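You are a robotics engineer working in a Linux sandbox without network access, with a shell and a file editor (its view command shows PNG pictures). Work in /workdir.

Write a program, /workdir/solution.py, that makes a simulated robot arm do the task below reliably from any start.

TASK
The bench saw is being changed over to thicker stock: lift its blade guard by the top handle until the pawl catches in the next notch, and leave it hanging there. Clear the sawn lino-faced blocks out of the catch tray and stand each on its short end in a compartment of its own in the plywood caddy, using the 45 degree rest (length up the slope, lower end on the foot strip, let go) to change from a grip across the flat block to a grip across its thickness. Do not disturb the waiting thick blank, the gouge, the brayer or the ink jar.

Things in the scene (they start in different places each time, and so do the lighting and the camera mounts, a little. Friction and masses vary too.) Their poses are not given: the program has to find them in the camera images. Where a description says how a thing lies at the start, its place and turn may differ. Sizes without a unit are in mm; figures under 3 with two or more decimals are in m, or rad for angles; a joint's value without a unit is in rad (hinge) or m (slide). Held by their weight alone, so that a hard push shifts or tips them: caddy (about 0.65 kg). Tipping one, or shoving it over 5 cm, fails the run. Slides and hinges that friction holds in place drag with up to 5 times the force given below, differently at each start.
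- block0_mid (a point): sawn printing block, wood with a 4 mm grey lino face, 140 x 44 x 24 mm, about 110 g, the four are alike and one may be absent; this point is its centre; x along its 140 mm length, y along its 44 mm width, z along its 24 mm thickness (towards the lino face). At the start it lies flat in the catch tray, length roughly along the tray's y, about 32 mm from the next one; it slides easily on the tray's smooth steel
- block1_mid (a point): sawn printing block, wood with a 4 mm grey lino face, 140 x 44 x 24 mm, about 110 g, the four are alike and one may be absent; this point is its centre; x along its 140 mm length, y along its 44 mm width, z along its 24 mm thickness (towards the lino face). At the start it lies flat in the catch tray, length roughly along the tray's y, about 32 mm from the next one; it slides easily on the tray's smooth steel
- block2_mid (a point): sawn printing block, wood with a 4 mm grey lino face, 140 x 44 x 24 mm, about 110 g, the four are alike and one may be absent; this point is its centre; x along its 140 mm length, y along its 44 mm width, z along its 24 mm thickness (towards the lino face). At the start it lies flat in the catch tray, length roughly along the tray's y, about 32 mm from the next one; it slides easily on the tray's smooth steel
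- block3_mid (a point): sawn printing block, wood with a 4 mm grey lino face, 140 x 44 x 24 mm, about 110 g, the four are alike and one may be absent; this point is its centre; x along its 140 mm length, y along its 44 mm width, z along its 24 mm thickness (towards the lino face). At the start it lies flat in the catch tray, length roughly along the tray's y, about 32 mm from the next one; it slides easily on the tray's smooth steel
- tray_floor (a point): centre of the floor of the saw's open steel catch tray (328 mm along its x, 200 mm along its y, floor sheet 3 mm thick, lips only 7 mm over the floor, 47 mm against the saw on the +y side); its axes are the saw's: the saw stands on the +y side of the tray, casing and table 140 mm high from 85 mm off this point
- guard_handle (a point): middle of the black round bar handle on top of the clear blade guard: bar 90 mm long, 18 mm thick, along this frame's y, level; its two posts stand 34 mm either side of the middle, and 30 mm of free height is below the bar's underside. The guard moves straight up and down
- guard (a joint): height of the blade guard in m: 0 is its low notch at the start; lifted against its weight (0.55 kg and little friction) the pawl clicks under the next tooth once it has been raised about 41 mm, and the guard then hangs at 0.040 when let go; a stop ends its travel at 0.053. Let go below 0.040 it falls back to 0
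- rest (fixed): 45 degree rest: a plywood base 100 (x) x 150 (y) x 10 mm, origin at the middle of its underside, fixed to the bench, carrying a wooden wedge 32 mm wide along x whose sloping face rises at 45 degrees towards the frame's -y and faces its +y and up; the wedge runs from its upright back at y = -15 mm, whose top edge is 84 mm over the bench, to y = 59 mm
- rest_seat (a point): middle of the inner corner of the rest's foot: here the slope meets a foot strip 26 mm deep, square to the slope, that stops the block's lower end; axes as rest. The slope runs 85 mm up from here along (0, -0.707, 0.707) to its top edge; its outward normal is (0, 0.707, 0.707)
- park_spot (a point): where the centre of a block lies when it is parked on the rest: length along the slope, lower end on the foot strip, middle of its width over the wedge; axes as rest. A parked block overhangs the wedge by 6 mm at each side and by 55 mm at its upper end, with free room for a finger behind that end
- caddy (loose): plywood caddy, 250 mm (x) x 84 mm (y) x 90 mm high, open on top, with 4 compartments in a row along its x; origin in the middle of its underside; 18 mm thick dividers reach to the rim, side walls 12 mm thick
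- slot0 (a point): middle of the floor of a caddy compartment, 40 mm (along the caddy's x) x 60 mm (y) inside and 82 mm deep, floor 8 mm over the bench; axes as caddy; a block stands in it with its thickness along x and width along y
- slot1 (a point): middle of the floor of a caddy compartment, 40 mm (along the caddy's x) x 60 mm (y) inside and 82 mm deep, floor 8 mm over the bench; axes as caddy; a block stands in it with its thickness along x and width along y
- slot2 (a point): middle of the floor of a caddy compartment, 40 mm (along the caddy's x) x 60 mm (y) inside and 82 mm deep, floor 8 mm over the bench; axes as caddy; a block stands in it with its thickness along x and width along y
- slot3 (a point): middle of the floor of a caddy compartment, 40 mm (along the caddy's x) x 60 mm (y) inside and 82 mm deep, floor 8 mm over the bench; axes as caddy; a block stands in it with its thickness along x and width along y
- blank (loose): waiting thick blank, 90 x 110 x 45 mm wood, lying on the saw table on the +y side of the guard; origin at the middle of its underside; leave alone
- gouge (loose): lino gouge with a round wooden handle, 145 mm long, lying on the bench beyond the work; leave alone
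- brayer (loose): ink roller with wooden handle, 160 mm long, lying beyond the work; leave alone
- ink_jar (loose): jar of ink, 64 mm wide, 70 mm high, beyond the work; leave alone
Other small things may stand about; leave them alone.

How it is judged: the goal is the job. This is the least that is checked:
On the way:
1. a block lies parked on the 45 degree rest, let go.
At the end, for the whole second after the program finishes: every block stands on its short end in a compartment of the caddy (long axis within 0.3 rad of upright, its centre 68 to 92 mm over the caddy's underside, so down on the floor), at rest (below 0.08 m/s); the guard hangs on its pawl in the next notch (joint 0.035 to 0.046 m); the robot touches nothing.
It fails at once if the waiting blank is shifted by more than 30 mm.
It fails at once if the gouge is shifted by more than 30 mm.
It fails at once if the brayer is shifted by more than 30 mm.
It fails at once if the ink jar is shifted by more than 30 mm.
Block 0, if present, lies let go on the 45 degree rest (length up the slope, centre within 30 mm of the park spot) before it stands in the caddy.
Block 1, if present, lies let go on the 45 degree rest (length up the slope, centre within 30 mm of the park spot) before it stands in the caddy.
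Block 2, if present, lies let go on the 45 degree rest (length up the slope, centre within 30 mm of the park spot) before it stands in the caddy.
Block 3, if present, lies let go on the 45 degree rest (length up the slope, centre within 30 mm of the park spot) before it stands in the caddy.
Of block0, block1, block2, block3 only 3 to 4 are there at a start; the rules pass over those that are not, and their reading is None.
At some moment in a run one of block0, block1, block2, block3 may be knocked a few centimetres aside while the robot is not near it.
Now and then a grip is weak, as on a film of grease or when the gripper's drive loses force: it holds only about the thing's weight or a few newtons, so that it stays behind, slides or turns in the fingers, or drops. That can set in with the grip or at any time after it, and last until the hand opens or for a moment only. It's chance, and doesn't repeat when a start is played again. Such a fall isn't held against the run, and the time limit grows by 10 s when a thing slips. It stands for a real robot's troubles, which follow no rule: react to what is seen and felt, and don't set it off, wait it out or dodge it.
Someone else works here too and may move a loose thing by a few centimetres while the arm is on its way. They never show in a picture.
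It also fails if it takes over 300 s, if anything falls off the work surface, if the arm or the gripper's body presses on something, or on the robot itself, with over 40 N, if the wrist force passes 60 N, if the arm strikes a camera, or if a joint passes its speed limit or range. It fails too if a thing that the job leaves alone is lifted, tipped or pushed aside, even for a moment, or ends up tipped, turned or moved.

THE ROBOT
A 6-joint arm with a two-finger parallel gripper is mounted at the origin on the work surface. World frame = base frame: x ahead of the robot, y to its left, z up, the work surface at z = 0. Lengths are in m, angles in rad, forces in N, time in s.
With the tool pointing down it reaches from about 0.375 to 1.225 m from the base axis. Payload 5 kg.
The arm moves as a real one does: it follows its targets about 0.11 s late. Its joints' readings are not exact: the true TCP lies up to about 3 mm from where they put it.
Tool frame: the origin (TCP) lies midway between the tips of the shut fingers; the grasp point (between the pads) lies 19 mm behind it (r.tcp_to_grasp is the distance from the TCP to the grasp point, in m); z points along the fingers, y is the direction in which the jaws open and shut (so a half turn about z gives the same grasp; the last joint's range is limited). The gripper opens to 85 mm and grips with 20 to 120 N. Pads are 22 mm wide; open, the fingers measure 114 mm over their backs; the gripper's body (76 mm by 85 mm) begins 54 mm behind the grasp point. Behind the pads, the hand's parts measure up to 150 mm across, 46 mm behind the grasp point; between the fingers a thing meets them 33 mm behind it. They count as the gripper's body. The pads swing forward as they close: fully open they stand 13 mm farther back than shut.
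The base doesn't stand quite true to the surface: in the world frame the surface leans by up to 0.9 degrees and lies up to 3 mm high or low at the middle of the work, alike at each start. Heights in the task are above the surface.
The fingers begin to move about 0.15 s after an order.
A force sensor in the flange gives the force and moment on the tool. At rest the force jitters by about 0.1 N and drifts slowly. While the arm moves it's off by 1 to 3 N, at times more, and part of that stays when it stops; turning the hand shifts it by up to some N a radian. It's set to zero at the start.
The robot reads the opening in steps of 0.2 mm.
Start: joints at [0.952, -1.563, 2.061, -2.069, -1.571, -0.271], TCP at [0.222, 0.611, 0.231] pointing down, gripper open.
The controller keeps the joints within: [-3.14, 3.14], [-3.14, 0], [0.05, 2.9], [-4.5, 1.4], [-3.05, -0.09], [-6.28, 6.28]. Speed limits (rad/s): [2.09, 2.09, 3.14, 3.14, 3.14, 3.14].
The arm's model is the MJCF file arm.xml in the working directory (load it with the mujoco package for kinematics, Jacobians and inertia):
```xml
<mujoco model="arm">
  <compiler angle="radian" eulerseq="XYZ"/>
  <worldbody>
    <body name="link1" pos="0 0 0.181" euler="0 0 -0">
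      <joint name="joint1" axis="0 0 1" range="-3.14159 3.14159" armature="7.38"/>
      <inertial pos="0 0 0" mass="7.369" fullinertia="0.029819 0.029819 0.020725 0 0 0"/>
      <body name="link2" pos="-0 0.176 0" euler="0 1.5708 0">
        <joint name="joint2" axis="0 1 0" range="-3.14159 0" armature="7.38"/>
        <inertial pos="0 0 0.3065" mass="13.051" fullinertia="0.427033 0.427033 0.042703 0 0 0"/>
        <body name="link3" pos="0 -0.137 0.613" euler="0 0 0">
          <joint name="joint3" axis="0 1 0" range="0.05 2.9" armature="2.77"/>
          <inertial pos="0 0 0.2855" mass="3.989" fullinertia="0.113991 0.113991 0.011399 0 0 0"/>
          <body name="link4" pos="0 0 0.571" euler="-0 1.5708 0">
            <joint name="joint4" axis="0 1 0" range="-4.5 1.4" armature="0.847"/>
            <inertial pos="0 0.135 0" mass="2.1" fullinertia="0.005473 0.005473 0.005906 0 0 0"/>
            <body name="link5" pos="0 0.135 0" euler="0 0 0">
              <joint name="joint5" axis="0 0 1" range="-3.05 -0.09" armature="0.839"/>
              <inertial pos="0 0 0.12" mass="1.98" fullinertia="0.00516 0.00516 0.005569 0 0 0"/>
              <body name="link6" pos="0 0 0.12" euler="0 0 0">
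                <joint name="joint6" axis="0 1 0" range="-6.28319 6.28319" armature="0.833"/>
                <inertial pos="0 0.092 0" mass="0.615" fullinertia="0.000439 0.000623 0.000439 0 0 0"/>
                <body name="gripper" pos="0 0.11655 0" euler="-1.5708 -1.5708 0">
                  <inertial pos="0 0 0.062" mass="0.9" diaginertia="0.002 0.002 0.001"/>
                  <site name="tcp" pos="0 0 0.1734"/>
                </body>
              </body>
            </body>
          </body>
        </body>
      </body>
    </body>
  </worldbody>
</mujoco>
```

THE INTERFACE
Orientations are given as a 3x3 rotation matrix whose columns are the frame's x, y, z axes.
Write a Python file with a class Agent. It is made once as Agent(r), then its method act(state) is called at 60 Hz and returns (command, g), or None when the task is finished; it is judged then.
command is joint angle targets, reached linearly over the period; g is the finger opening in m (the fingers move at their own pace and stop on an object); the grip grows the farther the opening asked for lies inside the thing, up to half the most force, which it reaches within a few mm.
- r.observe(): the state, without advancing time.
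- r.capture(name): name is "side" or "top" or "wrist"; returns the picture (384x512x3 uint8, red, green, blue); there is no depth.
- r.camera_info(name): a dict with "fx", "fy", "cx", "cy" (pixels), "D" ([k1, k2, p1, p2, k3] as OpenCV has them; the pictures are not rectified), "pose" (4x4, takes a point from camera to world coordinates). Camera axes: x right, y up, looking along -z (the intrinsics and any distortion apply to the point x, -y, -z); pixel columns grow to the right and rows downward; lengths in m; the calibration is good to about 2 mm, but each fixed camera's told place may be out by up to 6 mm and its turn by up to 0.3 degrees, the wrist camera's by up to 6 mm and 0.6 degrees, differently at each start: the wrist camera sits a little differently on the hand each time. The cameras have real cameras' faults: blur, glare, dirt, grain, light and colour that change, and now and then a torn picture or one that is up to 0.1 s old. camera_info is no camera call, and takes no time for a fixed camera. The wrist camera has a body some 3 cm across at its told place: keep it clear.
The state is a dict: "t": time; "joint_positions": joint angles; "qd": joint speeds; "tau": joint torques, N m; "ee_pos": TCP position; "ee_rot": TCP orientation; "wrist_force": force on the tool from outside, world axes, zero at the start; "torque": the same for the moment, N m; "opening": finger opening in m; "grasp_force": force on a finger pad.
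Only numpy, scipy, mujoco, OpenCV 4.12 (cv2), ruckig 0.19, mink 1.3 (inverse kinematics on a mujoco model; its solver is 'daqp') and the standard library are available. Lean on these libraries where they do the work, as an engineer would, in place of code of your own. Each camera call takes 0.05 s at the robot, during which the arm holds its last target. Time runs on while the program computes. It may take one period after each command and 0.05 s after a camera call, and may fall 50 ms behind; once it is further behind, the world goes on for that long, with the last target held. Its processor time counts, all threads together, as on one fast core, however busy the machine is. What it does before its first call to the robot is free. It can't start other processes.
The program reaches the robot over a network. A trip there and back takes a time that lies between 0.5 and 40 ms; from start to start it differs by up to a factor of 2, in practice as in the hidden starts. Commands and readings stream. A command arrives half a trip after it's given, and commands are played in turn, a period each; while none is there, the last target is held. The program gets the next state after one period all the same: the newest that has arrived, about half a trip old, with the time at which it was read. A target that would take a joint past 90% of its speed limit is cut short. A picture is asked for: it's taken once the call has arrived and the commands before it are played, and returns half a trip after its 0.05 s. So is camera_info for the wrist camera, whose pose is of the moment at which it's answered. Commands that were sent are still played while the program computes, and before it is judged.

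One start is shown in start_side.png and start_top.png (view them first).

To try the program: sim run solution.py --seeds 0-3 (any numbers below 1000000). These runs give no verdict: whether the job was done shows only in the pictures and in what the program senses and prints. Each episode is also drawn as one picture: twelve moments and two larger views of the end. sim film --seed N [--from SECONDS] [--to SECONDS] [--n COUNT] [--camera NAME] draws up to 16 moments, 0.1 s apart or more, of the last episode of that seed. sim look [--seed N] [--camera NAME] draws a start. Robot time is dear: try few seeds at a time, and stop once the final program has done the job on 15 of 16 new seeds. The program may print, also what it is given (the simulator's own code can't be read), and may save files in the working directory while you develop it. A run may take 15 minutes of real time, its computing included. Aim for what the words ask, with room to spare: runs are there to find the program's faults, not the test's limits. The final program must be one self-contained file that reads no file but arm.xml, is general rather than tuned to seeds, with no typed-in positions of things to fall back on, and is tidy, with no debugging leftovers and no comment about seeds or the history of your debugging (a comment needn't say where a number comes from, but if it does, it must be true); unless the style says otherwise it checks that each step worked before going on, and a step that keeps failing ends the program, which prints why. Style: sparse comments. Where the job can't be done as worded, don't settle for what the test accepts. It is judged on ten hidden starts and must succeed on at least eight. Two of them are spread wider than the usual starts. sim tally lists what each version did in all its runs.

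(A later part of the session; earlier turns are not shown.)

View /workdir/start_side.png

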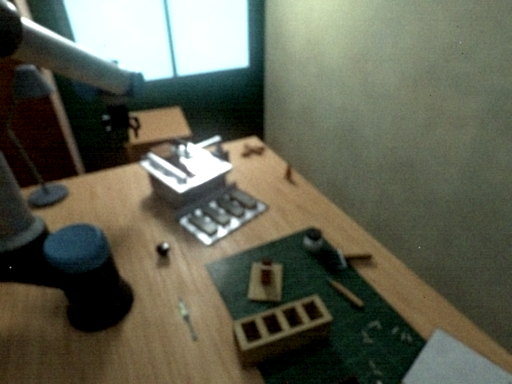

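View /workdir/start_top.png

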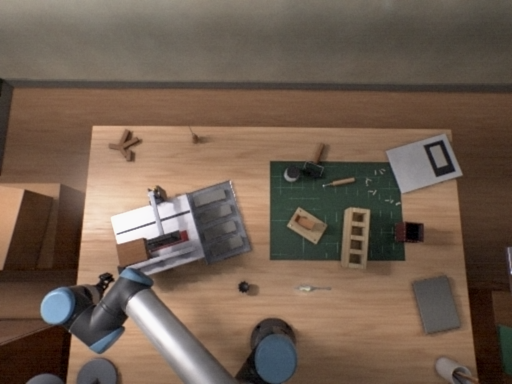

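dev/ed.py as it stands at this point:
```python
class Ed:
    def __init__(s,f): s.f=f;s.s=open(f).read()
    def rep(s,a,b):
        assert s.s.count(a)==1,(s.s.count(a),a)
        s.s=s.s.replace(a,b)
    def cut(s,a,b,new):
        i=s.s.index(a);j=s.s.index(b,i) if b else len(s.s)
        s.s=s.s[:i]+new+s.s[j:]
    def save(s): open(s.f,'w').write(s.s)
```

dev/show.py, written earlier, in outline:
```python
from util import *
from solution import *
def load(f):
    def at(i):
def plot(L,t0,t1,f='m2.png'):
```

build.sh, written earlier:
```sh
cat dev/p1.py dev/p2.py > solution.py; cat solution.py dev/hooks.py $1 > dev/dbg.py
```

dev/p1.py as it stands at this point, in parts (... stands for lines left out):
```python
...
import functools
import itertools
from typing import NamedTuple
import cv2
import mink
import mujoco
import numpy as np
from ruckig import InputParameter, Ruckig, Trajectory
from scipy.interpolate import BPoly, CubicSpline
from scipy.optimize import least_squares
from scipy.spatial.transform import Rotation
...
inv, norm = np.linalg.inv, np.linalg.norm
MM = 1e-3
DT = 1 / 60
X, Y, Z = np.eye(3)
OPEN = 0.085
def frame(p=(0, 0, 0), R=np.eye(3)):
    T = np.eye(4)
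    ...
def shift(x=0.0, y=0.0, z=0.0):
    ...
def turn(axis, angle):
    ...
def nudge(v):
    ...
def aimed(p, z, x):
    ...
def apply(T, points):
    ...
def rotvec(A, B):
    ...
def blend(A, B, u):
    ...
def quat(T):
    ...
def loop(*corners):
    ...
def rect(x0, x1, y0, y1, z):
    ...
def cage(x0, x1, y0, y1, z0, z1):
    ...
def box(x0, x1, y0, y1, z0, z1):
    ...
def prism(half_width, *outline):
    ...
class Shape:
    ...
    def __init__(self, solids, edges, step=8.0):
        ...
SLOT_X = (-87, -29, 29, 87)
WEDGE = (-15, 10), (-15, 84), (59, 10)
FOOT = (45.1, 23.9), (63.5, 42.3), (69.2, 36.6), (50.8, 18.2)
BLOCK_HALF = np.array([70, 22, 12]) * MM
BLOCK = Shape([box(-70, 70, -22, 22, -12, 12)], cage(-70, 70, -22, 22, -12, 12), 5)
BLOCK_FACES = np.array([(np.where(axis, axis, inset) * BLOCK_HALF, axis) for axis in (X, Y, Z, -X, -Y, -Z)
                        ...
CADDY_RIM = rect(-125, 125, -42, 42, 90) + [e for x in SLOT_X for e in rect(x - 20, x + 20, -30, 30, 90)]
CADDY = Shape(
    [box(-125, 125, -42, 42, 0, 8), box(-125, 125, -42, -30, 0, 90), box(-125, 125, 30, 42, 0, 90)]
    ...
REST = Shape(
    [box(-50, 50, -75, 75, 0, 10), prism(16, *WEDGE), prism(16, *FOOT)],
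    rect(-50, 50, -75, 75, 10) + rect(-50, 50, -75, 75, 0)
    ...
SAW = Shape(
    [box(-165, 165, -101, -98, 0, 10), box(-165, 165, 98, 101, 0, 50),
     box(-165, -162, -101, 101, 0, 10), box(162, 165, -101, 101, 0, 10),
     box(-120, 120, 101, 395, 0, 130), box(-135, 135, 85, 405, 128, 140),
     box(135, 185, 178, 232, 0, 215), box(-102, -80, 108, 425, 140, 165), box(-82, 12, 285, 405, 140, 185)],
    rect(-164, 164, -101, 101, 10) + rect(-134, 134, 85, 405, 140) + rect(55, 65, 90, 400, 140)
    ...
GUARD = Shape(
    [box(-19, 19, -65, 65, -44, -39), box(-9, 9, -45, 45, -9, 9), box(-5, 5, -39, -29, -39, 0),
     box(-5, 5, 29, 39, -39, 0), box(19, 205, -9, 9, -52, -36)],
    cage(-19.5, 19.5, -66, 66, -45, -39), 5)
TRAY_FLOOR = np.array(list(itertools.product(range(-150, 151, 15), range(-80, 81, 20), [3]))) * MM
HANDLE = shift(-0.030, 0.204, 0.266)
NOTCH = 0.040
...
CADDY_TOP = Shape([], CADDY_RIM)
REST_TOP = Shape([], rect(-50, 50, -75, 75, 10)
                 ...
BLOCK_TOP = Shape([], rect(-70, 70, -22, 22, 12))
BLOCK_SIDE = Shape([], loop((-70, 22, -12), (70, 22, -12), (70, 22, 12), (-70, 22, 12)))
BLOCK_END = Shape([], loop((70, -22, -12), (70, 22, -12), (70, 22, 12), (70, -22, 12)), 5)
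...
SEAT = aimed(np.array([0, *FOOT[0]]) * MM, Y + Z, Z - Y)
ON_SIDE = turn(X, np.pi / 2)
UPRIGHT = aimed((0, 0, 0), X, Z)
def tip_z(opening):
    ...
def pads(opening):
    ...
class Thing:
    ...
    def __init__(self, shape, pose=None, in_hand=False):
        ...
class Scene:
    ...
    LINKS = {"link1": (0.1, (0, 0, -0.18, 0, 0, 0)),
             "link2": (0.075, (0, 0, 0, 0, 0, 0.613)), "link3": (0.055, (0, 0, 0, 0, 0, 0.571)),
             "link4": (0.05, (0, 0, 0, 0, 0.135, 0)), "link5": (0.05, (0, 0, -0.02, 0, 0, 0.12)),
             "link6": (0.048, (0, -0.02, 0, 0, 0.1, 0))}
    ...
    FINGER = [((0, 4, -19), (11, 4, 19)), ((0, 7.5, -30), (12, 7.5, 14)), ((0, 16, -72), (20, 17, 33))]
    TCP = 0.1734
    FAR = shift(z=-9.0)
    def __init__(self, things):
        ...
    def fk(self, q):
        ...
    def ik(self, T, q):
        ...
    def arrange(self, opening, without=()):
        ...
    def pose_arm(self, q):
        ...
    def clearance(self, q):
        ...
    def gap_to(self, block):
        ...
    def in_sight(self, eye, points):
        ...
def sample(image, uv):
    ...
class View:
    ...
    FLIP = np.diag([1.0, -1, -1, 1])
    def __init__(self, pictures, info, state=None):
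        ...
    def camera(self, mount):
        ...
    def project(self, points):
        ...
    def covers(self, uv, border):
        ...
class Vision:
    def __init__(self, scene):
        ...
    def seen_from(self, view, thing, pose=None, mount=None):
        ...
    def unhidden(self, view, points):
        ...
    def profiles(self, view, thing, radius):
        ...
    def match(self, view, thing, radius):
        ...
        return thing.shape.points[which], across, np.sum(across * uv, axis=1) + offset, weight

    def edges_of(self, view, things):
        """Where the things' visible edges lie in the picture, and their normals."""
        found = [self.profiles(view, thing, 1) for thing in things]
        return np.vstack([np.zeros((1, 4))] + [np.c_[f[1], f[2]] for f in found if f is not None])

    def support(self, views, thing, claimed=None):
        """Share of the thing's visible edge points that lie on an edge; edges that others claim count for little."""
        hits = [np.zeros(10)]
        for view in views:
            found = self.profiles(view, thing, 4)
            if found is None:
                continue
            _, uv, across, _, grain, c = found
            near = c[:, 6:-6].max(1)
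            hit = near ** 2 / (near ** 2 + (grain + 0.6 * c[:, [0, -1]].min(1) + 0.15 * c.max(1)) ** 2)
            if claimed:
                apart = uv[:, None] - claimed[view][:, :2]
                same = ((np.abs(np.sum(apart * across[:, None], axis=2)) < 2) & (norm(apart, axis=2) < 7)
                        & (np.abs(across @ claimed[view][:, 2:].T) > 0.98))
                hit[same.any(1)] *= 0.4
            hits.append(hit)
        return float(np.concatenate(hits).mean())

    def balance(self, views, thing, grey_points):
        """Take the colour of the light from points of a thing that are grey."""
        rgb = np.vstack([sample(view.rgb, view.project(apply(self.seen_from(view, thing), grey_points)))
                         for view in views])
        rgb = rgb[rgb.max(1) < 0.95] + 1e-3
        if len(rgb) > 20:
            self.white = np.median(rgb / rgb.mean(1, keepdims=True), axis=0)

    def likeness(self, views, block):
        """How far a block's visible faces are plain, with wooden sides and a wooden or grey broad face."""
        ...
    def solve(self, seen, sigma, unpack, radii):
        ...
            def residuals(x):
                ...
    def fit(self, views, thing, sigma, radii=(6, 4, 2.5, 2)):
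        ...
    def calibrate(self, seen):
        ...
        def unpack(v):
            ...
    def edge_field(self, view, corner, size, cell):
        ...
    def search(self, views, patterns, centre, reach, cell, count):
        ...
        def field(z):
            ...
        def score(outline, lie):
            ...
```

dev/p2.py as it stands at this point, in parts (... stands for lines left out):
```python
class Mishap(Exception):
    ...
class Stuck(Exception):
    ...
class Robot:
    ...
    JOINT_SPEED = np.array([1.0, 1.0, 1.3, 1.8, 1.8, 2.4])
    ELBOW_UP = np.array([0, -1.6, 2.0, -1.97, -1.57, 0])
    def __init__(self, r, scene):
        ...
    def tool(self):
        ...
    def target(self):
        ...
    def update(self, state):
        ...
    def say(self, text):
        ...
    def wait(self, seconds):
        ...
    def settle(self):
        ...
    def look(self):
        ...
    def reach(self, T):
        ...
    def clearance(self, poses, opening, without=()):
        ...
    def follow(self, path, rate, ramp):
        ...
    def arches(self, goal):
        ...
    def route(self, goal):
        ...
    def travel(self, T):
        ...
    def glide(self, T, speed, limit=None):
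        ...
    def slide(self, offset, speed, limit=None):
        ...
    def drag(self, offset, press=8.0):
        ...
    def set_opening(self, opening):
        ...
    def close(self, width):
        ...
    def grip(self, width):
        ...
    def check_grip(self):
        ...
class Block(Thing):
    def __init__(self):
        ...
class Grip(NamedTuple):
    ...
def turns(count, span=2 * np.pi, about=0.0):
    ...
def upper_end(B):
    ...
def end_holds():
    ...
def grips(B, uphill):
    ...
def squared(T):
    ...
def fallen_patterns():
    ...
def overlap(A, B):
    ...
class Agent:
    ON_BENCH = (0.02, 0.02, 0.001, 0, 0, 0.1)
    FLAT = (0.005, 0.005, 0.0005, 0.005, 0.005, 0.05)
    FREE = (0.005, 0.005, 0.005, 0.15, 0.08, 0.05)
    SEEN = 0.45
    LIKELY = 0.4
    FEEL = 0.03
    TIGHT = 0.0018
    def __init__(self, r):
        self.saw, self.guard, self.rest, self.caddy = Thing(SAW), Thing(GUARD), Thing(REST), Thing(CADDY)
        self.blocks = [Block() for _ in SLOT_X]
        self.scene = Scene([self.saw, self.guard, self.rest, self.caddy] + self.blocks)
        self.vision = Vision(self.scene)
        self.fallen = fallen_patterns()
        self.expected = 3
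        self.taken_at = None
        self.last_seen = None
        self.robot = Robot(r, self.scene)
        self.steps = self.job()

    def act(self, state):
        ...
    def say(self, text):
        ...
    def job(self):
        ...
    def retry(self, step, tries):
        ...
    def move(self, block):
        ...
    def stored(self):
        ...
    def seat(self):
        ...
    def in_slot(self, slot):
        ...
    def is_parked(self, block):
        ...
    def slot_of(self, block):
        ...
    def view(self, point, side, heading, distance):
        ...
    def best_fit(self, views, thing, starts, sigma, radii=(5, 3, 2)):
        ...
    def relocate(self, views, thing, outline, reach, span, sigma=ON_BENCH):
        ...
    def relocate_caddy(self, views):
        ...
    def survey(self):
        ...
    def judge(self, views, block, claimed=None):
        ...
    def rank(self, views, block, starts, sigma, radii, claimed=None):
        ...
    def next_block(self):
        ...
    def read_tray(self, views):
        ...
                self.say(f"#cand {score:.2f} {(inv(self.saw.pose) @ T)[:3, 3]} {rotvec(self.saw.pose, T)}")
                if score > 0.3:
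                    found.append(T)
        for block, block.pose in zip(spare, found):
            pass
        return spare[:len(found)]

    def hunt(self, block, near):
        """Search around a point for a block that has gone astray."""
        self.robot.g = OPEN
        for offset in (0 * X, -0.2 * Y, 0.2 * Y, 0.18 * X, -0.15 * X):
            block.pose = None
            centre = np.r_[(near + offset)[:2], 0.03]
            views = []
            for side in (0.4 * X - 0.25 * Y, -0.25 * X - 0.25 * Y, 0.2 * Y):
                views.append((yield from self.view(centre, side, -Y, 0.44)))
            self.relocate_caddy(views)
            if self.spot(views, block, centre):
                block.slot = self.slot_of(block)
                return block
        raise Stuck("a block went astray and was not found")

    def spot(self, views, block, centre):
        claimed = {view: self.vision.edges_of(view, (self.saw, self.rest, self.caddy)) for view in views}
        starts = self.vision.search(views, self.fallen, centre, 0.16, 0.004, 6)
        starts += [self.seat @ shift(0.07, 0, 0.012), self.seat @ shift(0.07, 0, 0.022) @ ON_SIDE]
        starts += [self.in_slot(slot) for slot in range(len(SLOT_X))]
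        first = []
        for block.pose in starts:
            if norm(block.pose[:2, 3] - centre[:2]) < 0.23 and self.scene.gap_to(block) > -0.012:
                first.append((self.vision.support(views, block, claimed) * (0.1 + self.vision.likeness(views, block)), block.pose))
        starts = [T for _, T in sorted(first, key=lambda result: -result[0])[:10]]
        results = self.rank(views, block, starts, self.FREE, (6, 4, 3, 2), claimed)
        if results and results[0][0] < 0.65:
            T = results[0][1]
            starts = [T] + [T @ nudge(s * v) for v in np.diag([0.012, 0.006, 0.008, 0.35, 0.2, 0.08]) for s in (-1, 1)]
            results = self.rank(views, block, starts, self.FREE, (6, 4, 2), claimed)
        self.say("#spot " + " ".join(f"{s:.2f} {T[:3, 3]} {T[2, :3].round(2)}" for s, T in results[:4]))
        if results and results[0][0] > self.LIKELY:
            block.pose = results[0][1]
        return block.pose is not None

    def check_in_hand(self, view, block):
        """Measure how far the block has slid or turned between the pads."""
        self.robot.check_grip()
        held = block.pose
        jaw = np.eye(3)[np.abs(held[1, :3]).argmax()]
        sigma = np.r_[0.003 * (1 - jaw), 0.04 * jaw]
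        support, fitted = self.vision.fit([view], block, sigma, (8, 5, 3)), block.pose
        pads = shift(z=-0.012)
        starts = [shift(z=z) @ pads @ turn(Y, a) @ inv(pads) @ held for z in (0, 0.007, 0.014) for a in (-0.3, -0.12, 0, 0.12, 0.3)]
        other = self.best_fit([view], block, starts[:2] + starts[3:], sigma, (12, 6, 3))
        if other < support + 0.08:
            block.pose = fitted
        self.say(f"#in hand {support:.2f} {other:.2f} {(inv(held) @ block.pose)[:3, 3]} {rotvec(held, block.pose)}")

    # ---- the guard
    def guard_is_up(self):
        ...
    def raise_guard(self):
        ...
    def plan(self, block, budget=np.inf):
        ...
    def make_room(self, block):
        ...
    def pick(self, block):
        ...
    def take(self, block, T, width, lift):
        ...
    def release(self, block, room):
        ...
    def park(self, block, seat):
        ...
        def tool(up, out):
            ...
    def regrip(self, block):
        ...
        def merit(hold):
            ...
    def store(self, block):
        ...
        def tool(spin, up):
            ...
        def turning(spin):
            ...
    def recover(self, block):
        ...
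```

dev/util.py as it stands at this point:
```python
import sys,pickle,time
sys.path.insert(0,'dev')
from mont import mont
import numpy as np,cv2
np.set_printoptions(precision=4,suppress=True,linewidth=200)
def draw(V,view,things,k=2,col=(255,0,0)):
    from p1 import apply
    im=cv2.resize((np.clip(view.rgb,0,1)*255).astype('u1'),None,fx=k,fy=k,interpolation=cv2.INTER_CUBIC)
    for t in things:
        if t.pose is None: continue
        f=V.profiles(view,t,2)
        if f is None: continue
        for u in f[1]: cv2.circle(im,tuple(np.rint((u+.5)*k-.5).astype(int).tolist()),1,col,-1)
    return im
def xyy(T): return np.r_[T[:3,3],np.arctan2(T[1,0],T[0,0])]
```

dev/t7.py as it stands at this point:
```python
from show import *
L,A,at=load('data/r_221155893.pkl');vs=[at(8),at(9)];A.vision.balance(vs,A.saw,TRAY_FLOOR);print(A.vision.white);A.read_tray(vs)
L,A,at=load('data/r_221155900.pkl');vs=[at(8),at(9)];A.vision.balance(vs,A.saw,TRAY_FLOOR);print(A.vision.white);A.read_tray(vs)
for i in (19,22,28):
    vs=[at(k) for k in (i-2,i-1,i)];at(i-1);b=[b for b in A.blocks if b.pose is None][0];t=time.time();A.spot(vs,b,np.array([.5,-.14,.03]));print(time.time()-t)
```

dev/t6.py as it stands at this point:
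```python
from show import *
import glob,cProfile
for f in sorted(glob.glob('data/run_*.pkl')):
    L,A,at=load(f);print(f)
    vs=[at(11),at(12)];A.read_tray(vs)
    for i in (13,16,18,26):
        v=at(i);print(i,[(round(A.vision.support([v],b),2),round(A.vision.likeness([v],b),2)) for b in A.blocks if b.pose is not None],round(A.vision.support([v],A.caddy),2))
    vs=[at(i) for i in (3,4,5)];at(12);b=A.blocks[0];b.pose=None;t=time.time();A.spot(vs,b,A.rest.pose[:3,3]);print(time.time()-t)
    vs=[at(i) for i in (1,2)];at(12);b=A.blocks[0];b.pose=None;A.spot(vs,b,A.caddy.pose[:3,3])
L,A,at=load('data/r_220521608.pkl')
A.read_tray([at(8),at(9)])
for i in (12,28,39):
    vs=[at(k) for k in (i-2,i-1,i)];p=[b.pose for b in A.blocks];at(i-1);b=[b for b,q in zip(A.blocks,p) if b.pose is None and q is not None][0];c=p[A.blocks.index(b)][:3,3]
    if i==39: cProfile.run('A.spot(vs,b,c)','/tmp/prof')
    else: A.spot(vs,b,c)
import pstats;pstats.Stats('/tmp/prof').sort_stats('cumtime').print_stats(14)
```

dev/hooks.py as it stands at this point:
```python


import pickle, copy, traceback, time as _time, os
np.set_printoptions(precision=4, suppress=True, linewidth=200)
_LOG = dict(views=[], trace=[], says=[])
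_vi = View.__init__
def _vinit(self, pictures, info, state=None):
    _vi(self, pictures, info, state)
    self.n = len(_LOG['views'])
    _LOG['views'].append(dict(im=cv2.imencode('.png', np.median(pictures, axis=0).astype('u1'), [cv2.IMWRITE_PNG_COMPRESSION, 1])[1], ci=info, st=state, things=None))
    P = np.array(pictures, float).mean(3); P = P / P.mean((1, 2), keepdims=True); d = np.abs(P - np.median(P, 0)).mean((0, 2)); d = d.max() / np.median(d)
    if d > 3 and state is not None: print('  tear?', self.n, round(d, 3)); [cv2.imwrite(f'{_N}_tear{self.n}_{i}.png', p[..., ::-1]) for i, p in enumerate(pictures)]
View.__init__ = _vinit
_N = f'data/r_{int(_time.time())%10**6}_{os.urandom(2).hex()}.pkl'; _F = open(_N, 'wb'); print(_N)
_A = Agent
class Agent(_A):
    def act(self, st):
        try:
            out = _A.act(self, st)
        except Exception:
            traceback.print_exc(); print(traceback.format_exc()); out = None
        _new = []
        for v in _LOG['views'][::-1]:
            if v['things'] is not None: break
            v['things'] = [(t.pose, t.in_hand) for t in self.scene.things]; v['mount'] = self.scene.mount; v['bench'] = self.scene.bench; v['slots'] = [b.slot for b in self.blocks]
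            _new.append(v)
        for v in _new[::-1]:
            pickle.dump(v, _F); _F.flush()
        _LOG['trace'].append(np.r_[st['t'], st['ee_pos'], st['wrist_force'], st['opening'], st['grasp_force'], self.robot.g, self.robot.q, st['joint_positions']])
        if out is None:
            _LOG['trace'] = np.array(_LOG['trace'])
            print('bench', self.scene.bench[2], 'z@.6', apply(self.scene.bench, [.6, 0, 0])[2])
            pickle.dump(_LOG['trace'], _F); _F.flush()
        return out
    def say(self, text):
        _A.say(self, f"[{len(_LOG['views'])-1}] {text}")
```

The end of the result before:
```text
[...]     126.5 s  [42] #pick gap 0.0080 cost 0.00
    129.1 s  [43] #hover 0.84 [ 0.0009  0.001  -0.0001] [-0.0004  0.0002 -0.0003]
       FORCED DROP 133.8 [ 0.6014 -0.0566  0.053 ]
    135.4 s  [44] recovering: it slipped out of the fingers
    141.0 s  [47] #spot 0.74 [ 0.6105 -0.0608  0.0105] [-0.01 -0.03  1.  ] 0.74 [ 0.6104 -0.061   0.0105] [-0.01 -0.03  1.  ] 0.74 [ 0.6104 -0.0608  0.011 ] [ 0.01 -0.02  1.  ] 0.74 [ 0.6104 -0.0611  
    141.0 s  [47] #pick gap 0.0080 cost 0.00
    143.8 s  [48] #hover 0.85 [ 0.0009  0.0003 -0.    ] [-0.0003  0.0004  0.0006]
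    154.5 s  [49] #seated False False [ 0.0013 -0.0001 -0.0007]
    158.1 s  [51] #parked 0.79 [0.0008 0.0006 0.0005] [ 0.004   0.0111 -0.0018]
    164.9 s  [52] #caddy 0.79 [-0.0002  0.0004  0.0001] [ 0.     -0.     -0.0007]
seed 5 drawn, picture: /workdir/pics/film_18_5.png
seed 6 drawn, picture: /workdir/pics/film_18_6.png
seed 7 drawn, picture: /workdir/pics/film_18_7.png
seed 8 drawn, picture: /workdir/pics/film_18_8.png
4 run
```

```bash
cd /workdir; python3 dev/show.py data/r_221526_7d02.pkl "[15,16,17,20]" 1; cp m.png a.png; python3 dev/show.py data/r_221526_70a6.pkl "[15,16,17,20,21,24,25,45]" 1; cp m.png b.png;python3 dev/show.py data/r_221526_6f2b.pkl "[9,10,12,23]" 1; python3 -c "
import cv2,numpy as np,glob
t=sorted(glob.glob('data/*tear22*'))+sorted(glob.glob('data/*tear2_*'))
cv2.imwrite('m.png',np.vstack([cv2.imread(f) for f in ('a.png','b.png','m.png')]+[np.hstack([cv2.imread(f) for f in t[:4]])]))"
```

View /workdir/m.png

View /workdir/pics/film_18_7.png

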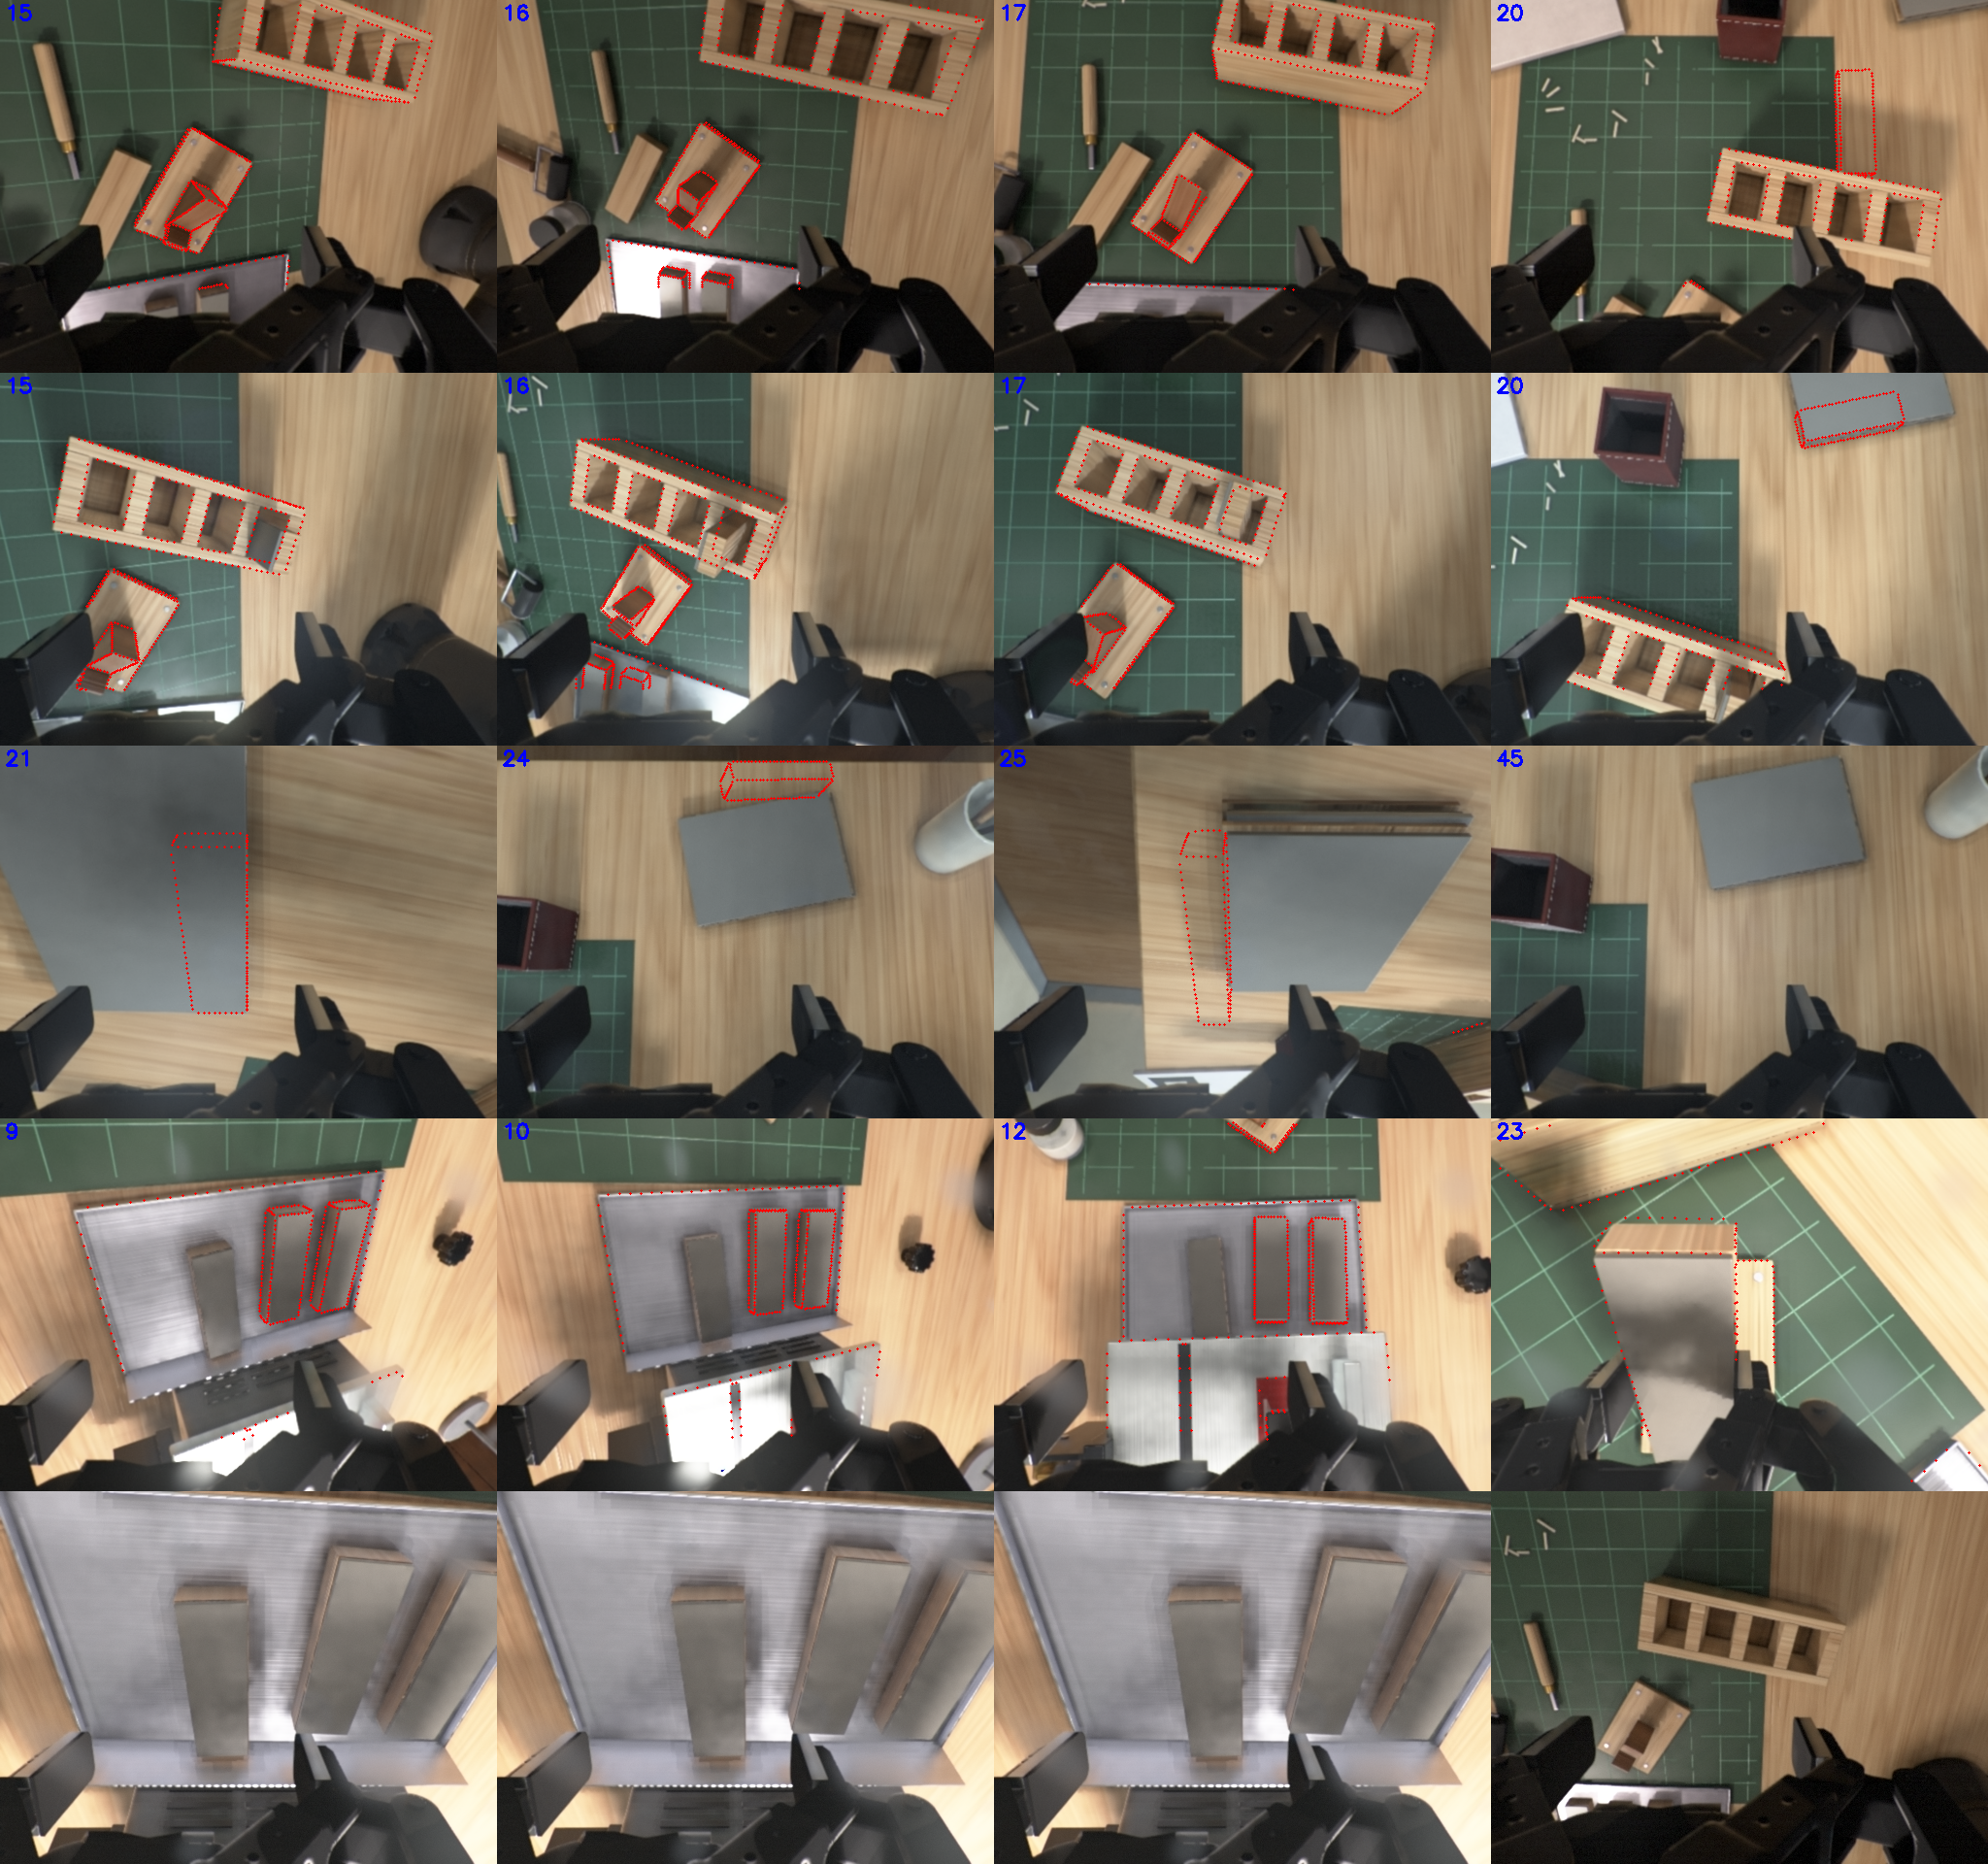

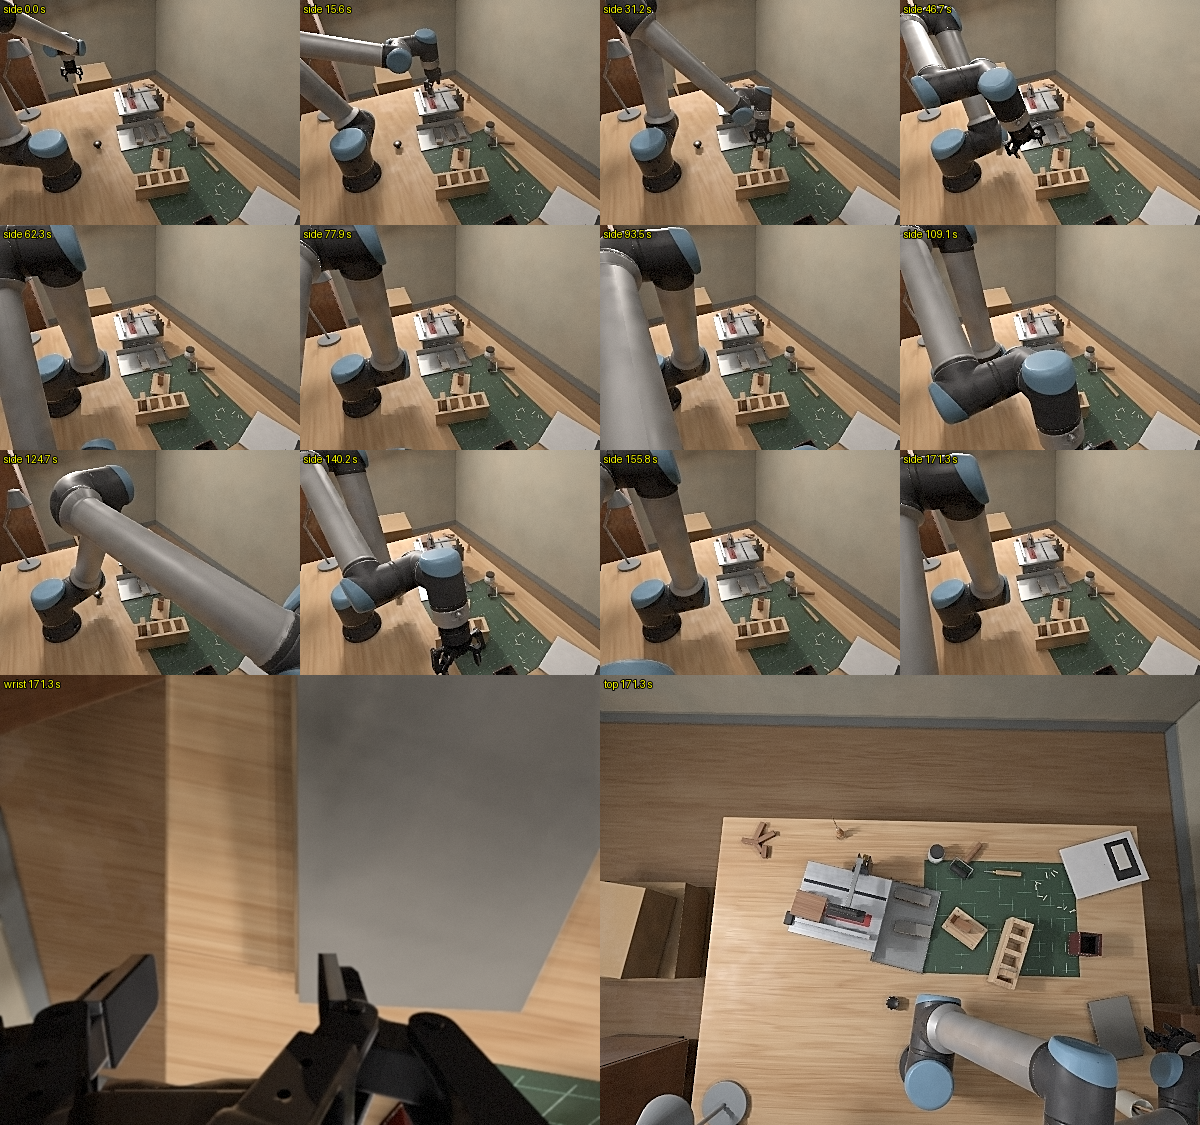

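```bash
cd /workdir; python3 - <<'E'
import sys;sys.path.insert(0,'dev')
from ed import Ed
e=Ed('dev/p1.py')
e.cut('    def support(','    def balance','''    def support(self, views, thing, claimed=None):
        """Geometric mean, over the thing's visible edges, of how well each shows; claimed edges count for little."""
        index = thing.shape.index
        shown, count = np.zeros((2, index.max() + 1))
        for view in views:
            found = self.profiles(view, thing, 4)
            if found is None:
                continue
            which, uv, across, _, grain, c = found
            near = c[:, 6:-6].max(1)
            hit = near ** 2 / (near ** 2 + (grain + 0.6 * c[:, [0, -1]].min(1) + 0.15 * c.max(1)) ** 2)
            if claimed:
                apart = uv[:, None] - claimed[view][:, :2]
                same = ((np.abs(np.sum(apart * across[:, None], axis=2)) < 2) & (norm(apart, axis=2) < 7)
                        & (np.abs(across @ claimed[view][:, 2:].T) > 0.98))
                hit[same.any(1)] *= 0.4
            shown += np.bincount(index[which], hit, len(shown))
            count += np.bincount(index[which], minlength=len(count))
        if count.sum() < 20:
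            return 0.0
        return float(np.exp(np.average(np.log(0.02 + shown / np.maximum(count, 1)), weights=count ** 0.75)))

''')
e.rep("HANDLE =","CAMERA_BODY = Shape([box(-60, 60, -60, 60, -60, 60)], [])\nHANDLE =")
e.save()
e=Ed('dev/p2.py')
e.cut('    def hunt(','    def check_in_hand','''    def hunt(self, block, near):
        """Search around a point for a block that has gone astray, looking twice at anything doubtful."""
        self.robot.g = OPEN
        for offset in (0 * X, -0.22 * Y, 0.22 * Y, 0.2 * X, -0.15 * X):
            centre, reach = near + offset, 0.22
            for enough in (0.6, self.LIKELY):
                block.pose = None
                views = []
                for side in (0.4 * X - 0.25 * Y, -0.25 * X - 0.25 * Y, 0.2 * Y):
                    views.append((yield from self.view(np.r_[centre[:2], 0.03], side, -Y, 0.28 + reach)))
                self.relocate_caddy(views)
                score = self.spot(views, block, centre, reach)
                if score > enough:
                    block.slot = self.slot_of(block)
                    return block
                if score < 0.3:
                    break
                centre, reach = block.pose[:3, 3], 0.08
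        block.pose = None
        raise Stuck("a block went astray and was not found")

    def spot(self, views, block, centre, reach):
        """Put the block at its likeliest pose near the centre and return the score."""
        vision = self.vision
        claimed = {view: vision.edges_of(view, (self.saw, self.rest, self.caddy)) for view in views}
        starts = vision.search(views, self.fallen, centre, reach, 0.005, 6)
        starts += [self.seat @ shift(0.07, 0, 0.012), self.seat @ shift(0.07, 0, 0.022) @ ON_SIDE]
        starts += [self.in_slot(slot) @ shift(-0.03, y) @ turn(Y, lean) @ shift(0.03)
                   for slot in range(len(SLOT_X)) for y in (-0.005, 0, 0.005) for lean in (-0.17, 0, 0.17)]
        rough = []
        for block.pose in starts:
            if norm(block.pose[:2, 3] - centre[:2]) < 1.5 * reach and self.scene.gap_to(block) > -0.012:
                rough.append((vision.support(views, block, claimed) * (0.1 + vision.likeness(views, block)), block.pose))
        starts = [T for _, T in sorted(rough, key=lambda result: -result[0])[:10]]
        if not starts:
            return 0.0
        score, T = self.rank(views, block, starts, self.FREE, (6, 4, 3, 2), claimed)[0]
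        if 0.2 < score < 0.65:
            starts = [T] + [T @ nudge(s * v) for v in np.diag([0.012, 0.006, 0.008, 0.35, 0.2, 0.08]) for s in (-1, 1)]
            score, T = self.rank(views, block, starts, self.FREE, (6, 4, 2), claimed)[0]
        block.pose = T
        self.say(f"#spot {score:.2f} {T[:3, 3]} {T[2, :3].round(2)} {self.slot_of(block)}")
        return score

''')
e.rep("self.guard, self.rest, self.caddy] + self.blocks)","self.guard, self.rest, self.caddy] + self.blocks + cameras)")
e.rep("        self.scene = Scene(","        cameras = [Thing(CAMERA_BODY), Thing(CAMERA_BODY)]\n        self.scene = Scene(")
e.rep("        self.steps = self.job()","        for camera, name in zip(cameras, (\"side\", \"top\")):\n            camera.pose = np.array(r.camera_info(name)[\"pose\"]) @ shift(z=0.065)\n        self.steps = self.job()")
e.save()
e=Ed('dev/show.py')
e.rep("        if t.pose is None","        if t.pose is None") if 0 else None
e.save()
E
sed -i 's/for t in self.scene.things\]; v/for t in self.scene.things[:8]]; v/' dev/hooks.py
sh dev/build.sh dev/drop.py
cat > dev/t8.py <<'E'
from show import *
from multiprocessing import Pool
cases={'data/r_221526_7d02.pkl':[17,20,24,27,30,33,36],'data/r_221526_dbc3.pkl':[17,27,32,37,45,50],'data/r_221526_70a6.pkl':[17,20,24,28,31,35,45,48,55],'data/r_221526_6f2b.pkl':[12,15,18,21,42,47],'data/r_221155900.pkl':[14,19,22,25,28],'data/r_220521608.pkl':[12,21,28,39]}
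def one(f):
    L,A,at=load(f);out=[f];A.say=out.append
    vs=[at(8),at(9)];A.vision.balance(vs,A.saw,TRAY_FLOOR);A.read_tray(vs)
    at(7);out.append(str([round(A.vision.support([at(k) for k in ks] if at(8) else 0,t) if 0 else 0,2) for ks,t in ()]))
    for i in cases[f]:
        vs=[at(k) for k in (i-2,i-1,i)];at(i-1);b=[b for b in A.blocks if b.pose is None][0]
        C=vs[2].camera(A.scene.mount);d=C[:3,:3]@[0,-.1,1];c=C[:3,3]+d*(0.03-C[2,3])/d[2]
        t=time.process_time();A.spot(vs,b,c,.22);out[-1]=f'{i} {out[-1]} {time.process_time()-t:.1f}s'
    return '\n'.join(out)
if __name__=='__main__':
    for o in Pool(4).map(one,cases): print(o)
E
python3 dev/t8.py | cut -c1-150;  sed -i 's/A.spot(vs,b,A.rest.pose\[:3,3\])/A.spot(vs,b,A.rest.pose[:3,3],.22)/; s/A.spot(vs,b,A.caddy.pose\[:3,3\])/A.spot(vs,b,A.caddy.pose[:3,3],.22)/; /^L,A,at=load/,$d' dev/t6.py; python3 dev/t6.py
```

```text
data/r_221526_7d02.pkl
#cand 0.88 [0.1148 0.0043 0.0154] [-0.0002  0.0002 -1.5635]
#cand 0.86 [0.0412 0.0087 0.0153] [-0.0004  0.0006  1.5566]
#cand 0.80 [-0.0346  0.004   0.0152] [-0.0001  0.0003  1.5573]
[]
17 #spot 0.72 [ 0.6474 -0.1505  0.0122] [ 0.01 -0.02  1.  ] None 6.2s
20 #spot 0.27 [ 0.3475 -0.3242  0.0755] [ 1.   -0.02  0.03] 1 5.8s
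24 #spot 0.29 [ 0.4098 -0.3479  0.0774] [ 0.98 -0.07 -0.16] 2 5.8s
27 #spot 0.28 [ 0.1558 -0.7871  0.0313] [ 0.09  1.   -0.  ] None 6.1s
30 #spot 0.30 [ 0.3405 -0.3305  0.0812] [ 0.98 -0.01  0.17] 1 7.1s
33 #spot 0.38 [ 0.4037 -0.3444  0.0772] [1.   0.02 0.1 ] 2 5.6s
36 #spot 0.33 [ 0.1799 -0.6348  0.0122] [-0.01 -0.04  1.  ] None 5.5s
data/r_221526_dbc3.pkl
#cand 0.81 [-0.1143  0.0048  0.0144] [-0.0007  0.0001  1.6008]
#cand 0.69 [-0.0401 -0.0076  0.0143] [-0.0005  0.0002  1.5028]
#cand 0.69 [0.0412 0.0079 0.0143] [-0.0003  0.0001  1.5147]
#cand 0.61 [0.112  0.0083 0.0142] [-0.0006  0.0001  1.5809]
[]
17 #spot 0.58 [ 0.3567 -0.3715  0.0759] [ 1.    0.01 -0.  ] 0 6.3s
27 #spot 0.82 [ 0.5753 -0.2526  0.0109] [-0.01 -0.02  1.  ] None 5.8s
32 #spot 0.68 [ 0.4008 -0.0885  0.0112] [0.   0.04 1.  ] None 5.1s
37 #spot 0.64 [ 0.5218 -0.153   0.0843] [ 0.51 -0.03  0.86] None 6.1s
45 #spot 0.65 [ 0.5208 -0.1518  0.0839] [ 0.53 -0.04  0.84] None 6.3s
50 #spot 0.69 [ 0.5231 -0.1564  0.084 ] [ 0.59 -0.08  0.81] None 5.2s
data/r_221526_70a6.pkl
#cand 0.80 [-0.0385 -0.0023  0.015 ] [-0.0004  0.0004  1.5375]
#cand 0.80 [0.1162 0.004  0.0149] [-0.0003  0.0004  1.5333]
#cand 0.80 [0.0372 0.0017 0.015 ] [-0.0003  0.0003  1.6312]
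#cand 0.01 [-0.1256 -0.0356  0.015 ] [0.     0.     1.5671]
[]
17 #spot 0.59 [ 0.3414 -0.277   0.076 ] [ 1.   -0.   -0.01] 0 6.8s
20 #spot 0.44 [ 0.3333 -0.2765  0.0763] [ 1.   -0.   -0.09] 0 5.9s
24 #spot 0.35 [ 0.1476 -0.7848  0.0497] [ 0.38  0.92 -0.01] None 6.0s
28 #spot 0.37 [ 0.1302 -0.8324  0.0652] [0.73 0.09 0.67] None 5.6s
31 #spot 0.32 [ 0.1487 -0.8025  0.0196] [0.   0.99 0.1 ] None 6.1s
35 #spot 0.38 [ 0.126  -0.838   0.0645] [0.68 0.18 0.71] None 6.0s
45 #spot 0.19 [ 0.0506 -0.7106  0.0194] [ 0.01  1.   -0.01] None 4.5s
48 #spot 0.33 [ 0.1852 -0.8319  0.0676] [ 0.91 -0.09  0.4 ] None 6.4s
55 #spot 0.32 [ 0.1891 -0.8482  0.0527] [ 0.59 -0.01  0.8 ] None 6.0s
data/r_221526_6f2b.pkl
#cand 0.81 [-0.1142  0.0004  0.0151] [-0.0006 -0.0001 -1.6121]
#cand 0.65 [-0.0375 -0.0036  0.0151] [-0.0003 -0.0004 -1.6056]
[]
12 #spot 0.40 [0.577  0.1439 0.0144] [ 0.04 -0.01  1.  ] None 6.3s
15 #spot 0.12 [0.6207 0.0352 0.0149] [0.02 0.02 1.  ] None 4.6s
18 #spot 0.08 [0.6698 0.2718 0.0689] [ 1.   -0.    0.01] None 2.1s
21 #spot 0.71 [0.5762 0.1447 0.0123] [-0.04 -0.02  1.  ] None 4.4s
42 #spot 0.75 [ 0.6017 -0.0613  0.0108] [-0.01  0.03  1.  ] None 5.2s
47 #spot 0.76 [ 0.6105 -0.0609  0.0105] [-0.01 -0.02  1.  ] None 5.0s
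data/r_221155900.pkl
#cand 0.84 [-0.1143  0.0048  0.0144] [-0.0007  0.0001  1.6004]
#cand 0.71 [0.0411 0.0079 0.0143] [-0.0003  0.0001  1.5163]
#cand 0.65 [-0.0404 -0.0077  0.0144] [-0.0007  0.0004  1.5012]
#cand 0.58 [0.1122 0.0082 0.0143] [-0.0007  0.0004  1.5924]
[]
14 #spot 0.79 [ 0.434  -0.0857  0.0124] [0.02 0.07 1.  ] None 5.5s
19 #spot 0.66 [ 0.5261 -0.1577  0.0844] [ 0.51 -0.08  0.85] None 5.1s
22 #spot 0.22 [ 0.3531 -0.3844  0.0764] [ 1.   -0.01  0.01] 0 7.6s
25 #spot 0.26 [0.5648 0.028  0.062 ] [ 0.78 -0.13  0.61] None 6.7s
28 #spot 0.73 [ 0.5253 -0.1571  0.0844] [ 0.52 -0.12  0.85] None 5.2s
data/r_220521608.pkl
#cand 0.71 [ 0.1161 -0.0016  0.0153] [-0.0003  0.0001  1.5452]
#cand 0.59 [-0.0367  0.0019  0.0153] [-0.0001  0.0001  1.5613]
#cand 0.55 [ 0.0401 -0.0053  0.0153] [-0.      0.0002 -1.5199]
[]
12 #spot 0.51 [0.5712 0.1364 0.0155] [-0.02 -0.    1.  ] None 5.9s
21 #spot 0.50 [0.5709 0.1365 0.0154] [-0.03  0.01  1.  ] None 5.7s
28 #spot 0.67 [ 0.5465 -0.1426  0.0813] [0.7  0.04 0.71] None 5.4s
39 #spot 0.72 [ 0.5465 -0.1405  0.0839] [0.53 0.03 0.85] None 5.6s
data/run_219342574.pkl
#cand 0.78 [-0.1126  0.0028  0.0155] [-0.0007  0.0003  1.5738]
#cand 0.77 [ 0.1142 -0.0038  0.0155] [-0.0003  0.0002  1.5077]
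#cand 0.70 [0.0346 0.005  0.0155] [-0.0004  0.0004  1.6105]
13 [(0.0, 0.25), (0.48, 0.65), (0.9, 0.86)] 0.0
16 [(0.75, 0.74), (0.79, 0.8), (0.9, 0.49)] 0.0
18 [(0.0, 0.25), (0.0, 0.25), (0.7, 0.47)] 0.81
26 [(0.0, 0.25), (0.83, 0.49), (0.0, 0.25)] 0.84
#spot 0.35 [0.4691 0.0304 0.0194] [-0.1  -0.12  0.99] None
5.97054648399353
#spot 0.42 [ 0.3185 -0.2587  0.0238] [ 0.09 -0.22  0.97] None
data/run_220204115.pkl
#cand 0.82 [0.1158 0.0045 0.0149] [-0.0004 -0.0002 -1.6315]
#cand 0.79 [-0.1134 -0.0003  0.0149] [-0.0004 -0.0002 -1.5398]
#cand 0.76 [0.0391 0.0047 0.0149] [-0.0004 -0.0002 -1.5901]
13 [(0.9, 0.85), (0.85, 0.82), (0.0, 0.4)] 0.0
16 [(0.9, 0.49), (0.0, 0.25), (0.0, 0.25)] 0.18
18 [(0.66, 0.47), (0.0, 0.25), (0.46, 0.66)] 0.84
26 [(0.34, 0.48), (0.65, 0.48), (0.0, 0.25)] 0.79
#spot 0.10 [ 0.4804 -0.3758  0.026 ] [0.   1.   0.07] None
4.094818830490112
#spot 0.31 [ 0.6294 -0.0511  0.0765] [ 0.99  0.09 -0.14] 3
data/run_220277293.pkl
#cand 0.87 [ 0.1147 -0.0061  0.0153] [-0.0002 -0.0001 -1.5343]
#cand 0.85 [-0.113   0.0056  0.0153] [-0.0005  0.0001 -1.5602]
#cand 0.82 [ 0.0408 -0.0045  0.0152] [-0.0004 -0.0001 -1.6112]
#cand 0.79 [-0.0399  0.0044  0.0152] [-0.0003 -0.0001 -1.5847]
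13 [(0.92, 0.9), (0.93, 0.84), (0.9, 0.89), (0.91, 0.84)] 0.0
16 [(0.0, 0.25), (0.54, 0.49), (0.72, 0.67), (0.0, 0.25)] 0.0
18 [(0.0, 0.25), (0.69, 0.49), (0.0, 0.25), (0.0, 0.25)] 0.76
26 [(0.0, 0.25), (0.16, 0.46), (0.82, 0.48), (0.0, 0.25)] 0.74
#spot 0.09 [ 0.495  -0.1314  0.0256] [0.01 1.   0.05] None
3.843193292617798
#spot 0.25 [ 0.378  -0.3453  0.0739] [0.99 0.01 0.16] 1
data/run_220292429.pkl
#cand 0.78 [-0.1141  0.0022  0.0159] [ 0.0004  0.0003 -1.5274]
#cand 0.78 [ 0.1164 -0.0105  0.0159] [ 0.0002  0.0002 -1.5436]
#cand 0.73 [-0.0377  0.0079  0.0158] [-0.0003 -0.0003 -1.5682]
#cand 0.66 [0.0402 0.006  0.0158] [ 0.0002  0.0001 -1.5106]
13 [(0.79, 0.82), (0.7, 0.64), (0.74, 0.9), (0.69, 0.79)] 0.0
16 [(0.87, 0.49), (0.0, 0.25), (0.0, 0.25), (0.66, 0.6)] 0.0
18 [(0.7, 0.48), (0.0, 0.25), (0.0, 0.25), (0.0, 0.25)] 0.73
26 [(0.5, 0.57), (0.72, 0.48), (0.0, 0.25), (0.0, 0.25)] 0.82
#spot 0.30 [0.4297 0.0242 0.0542] [0.54 0.23 0.81] None
4.433243274688721
#spot 0.30 [ 0.5036 -0.3907  0.0745] [ 0.99 -0.01  0.17] 3
```

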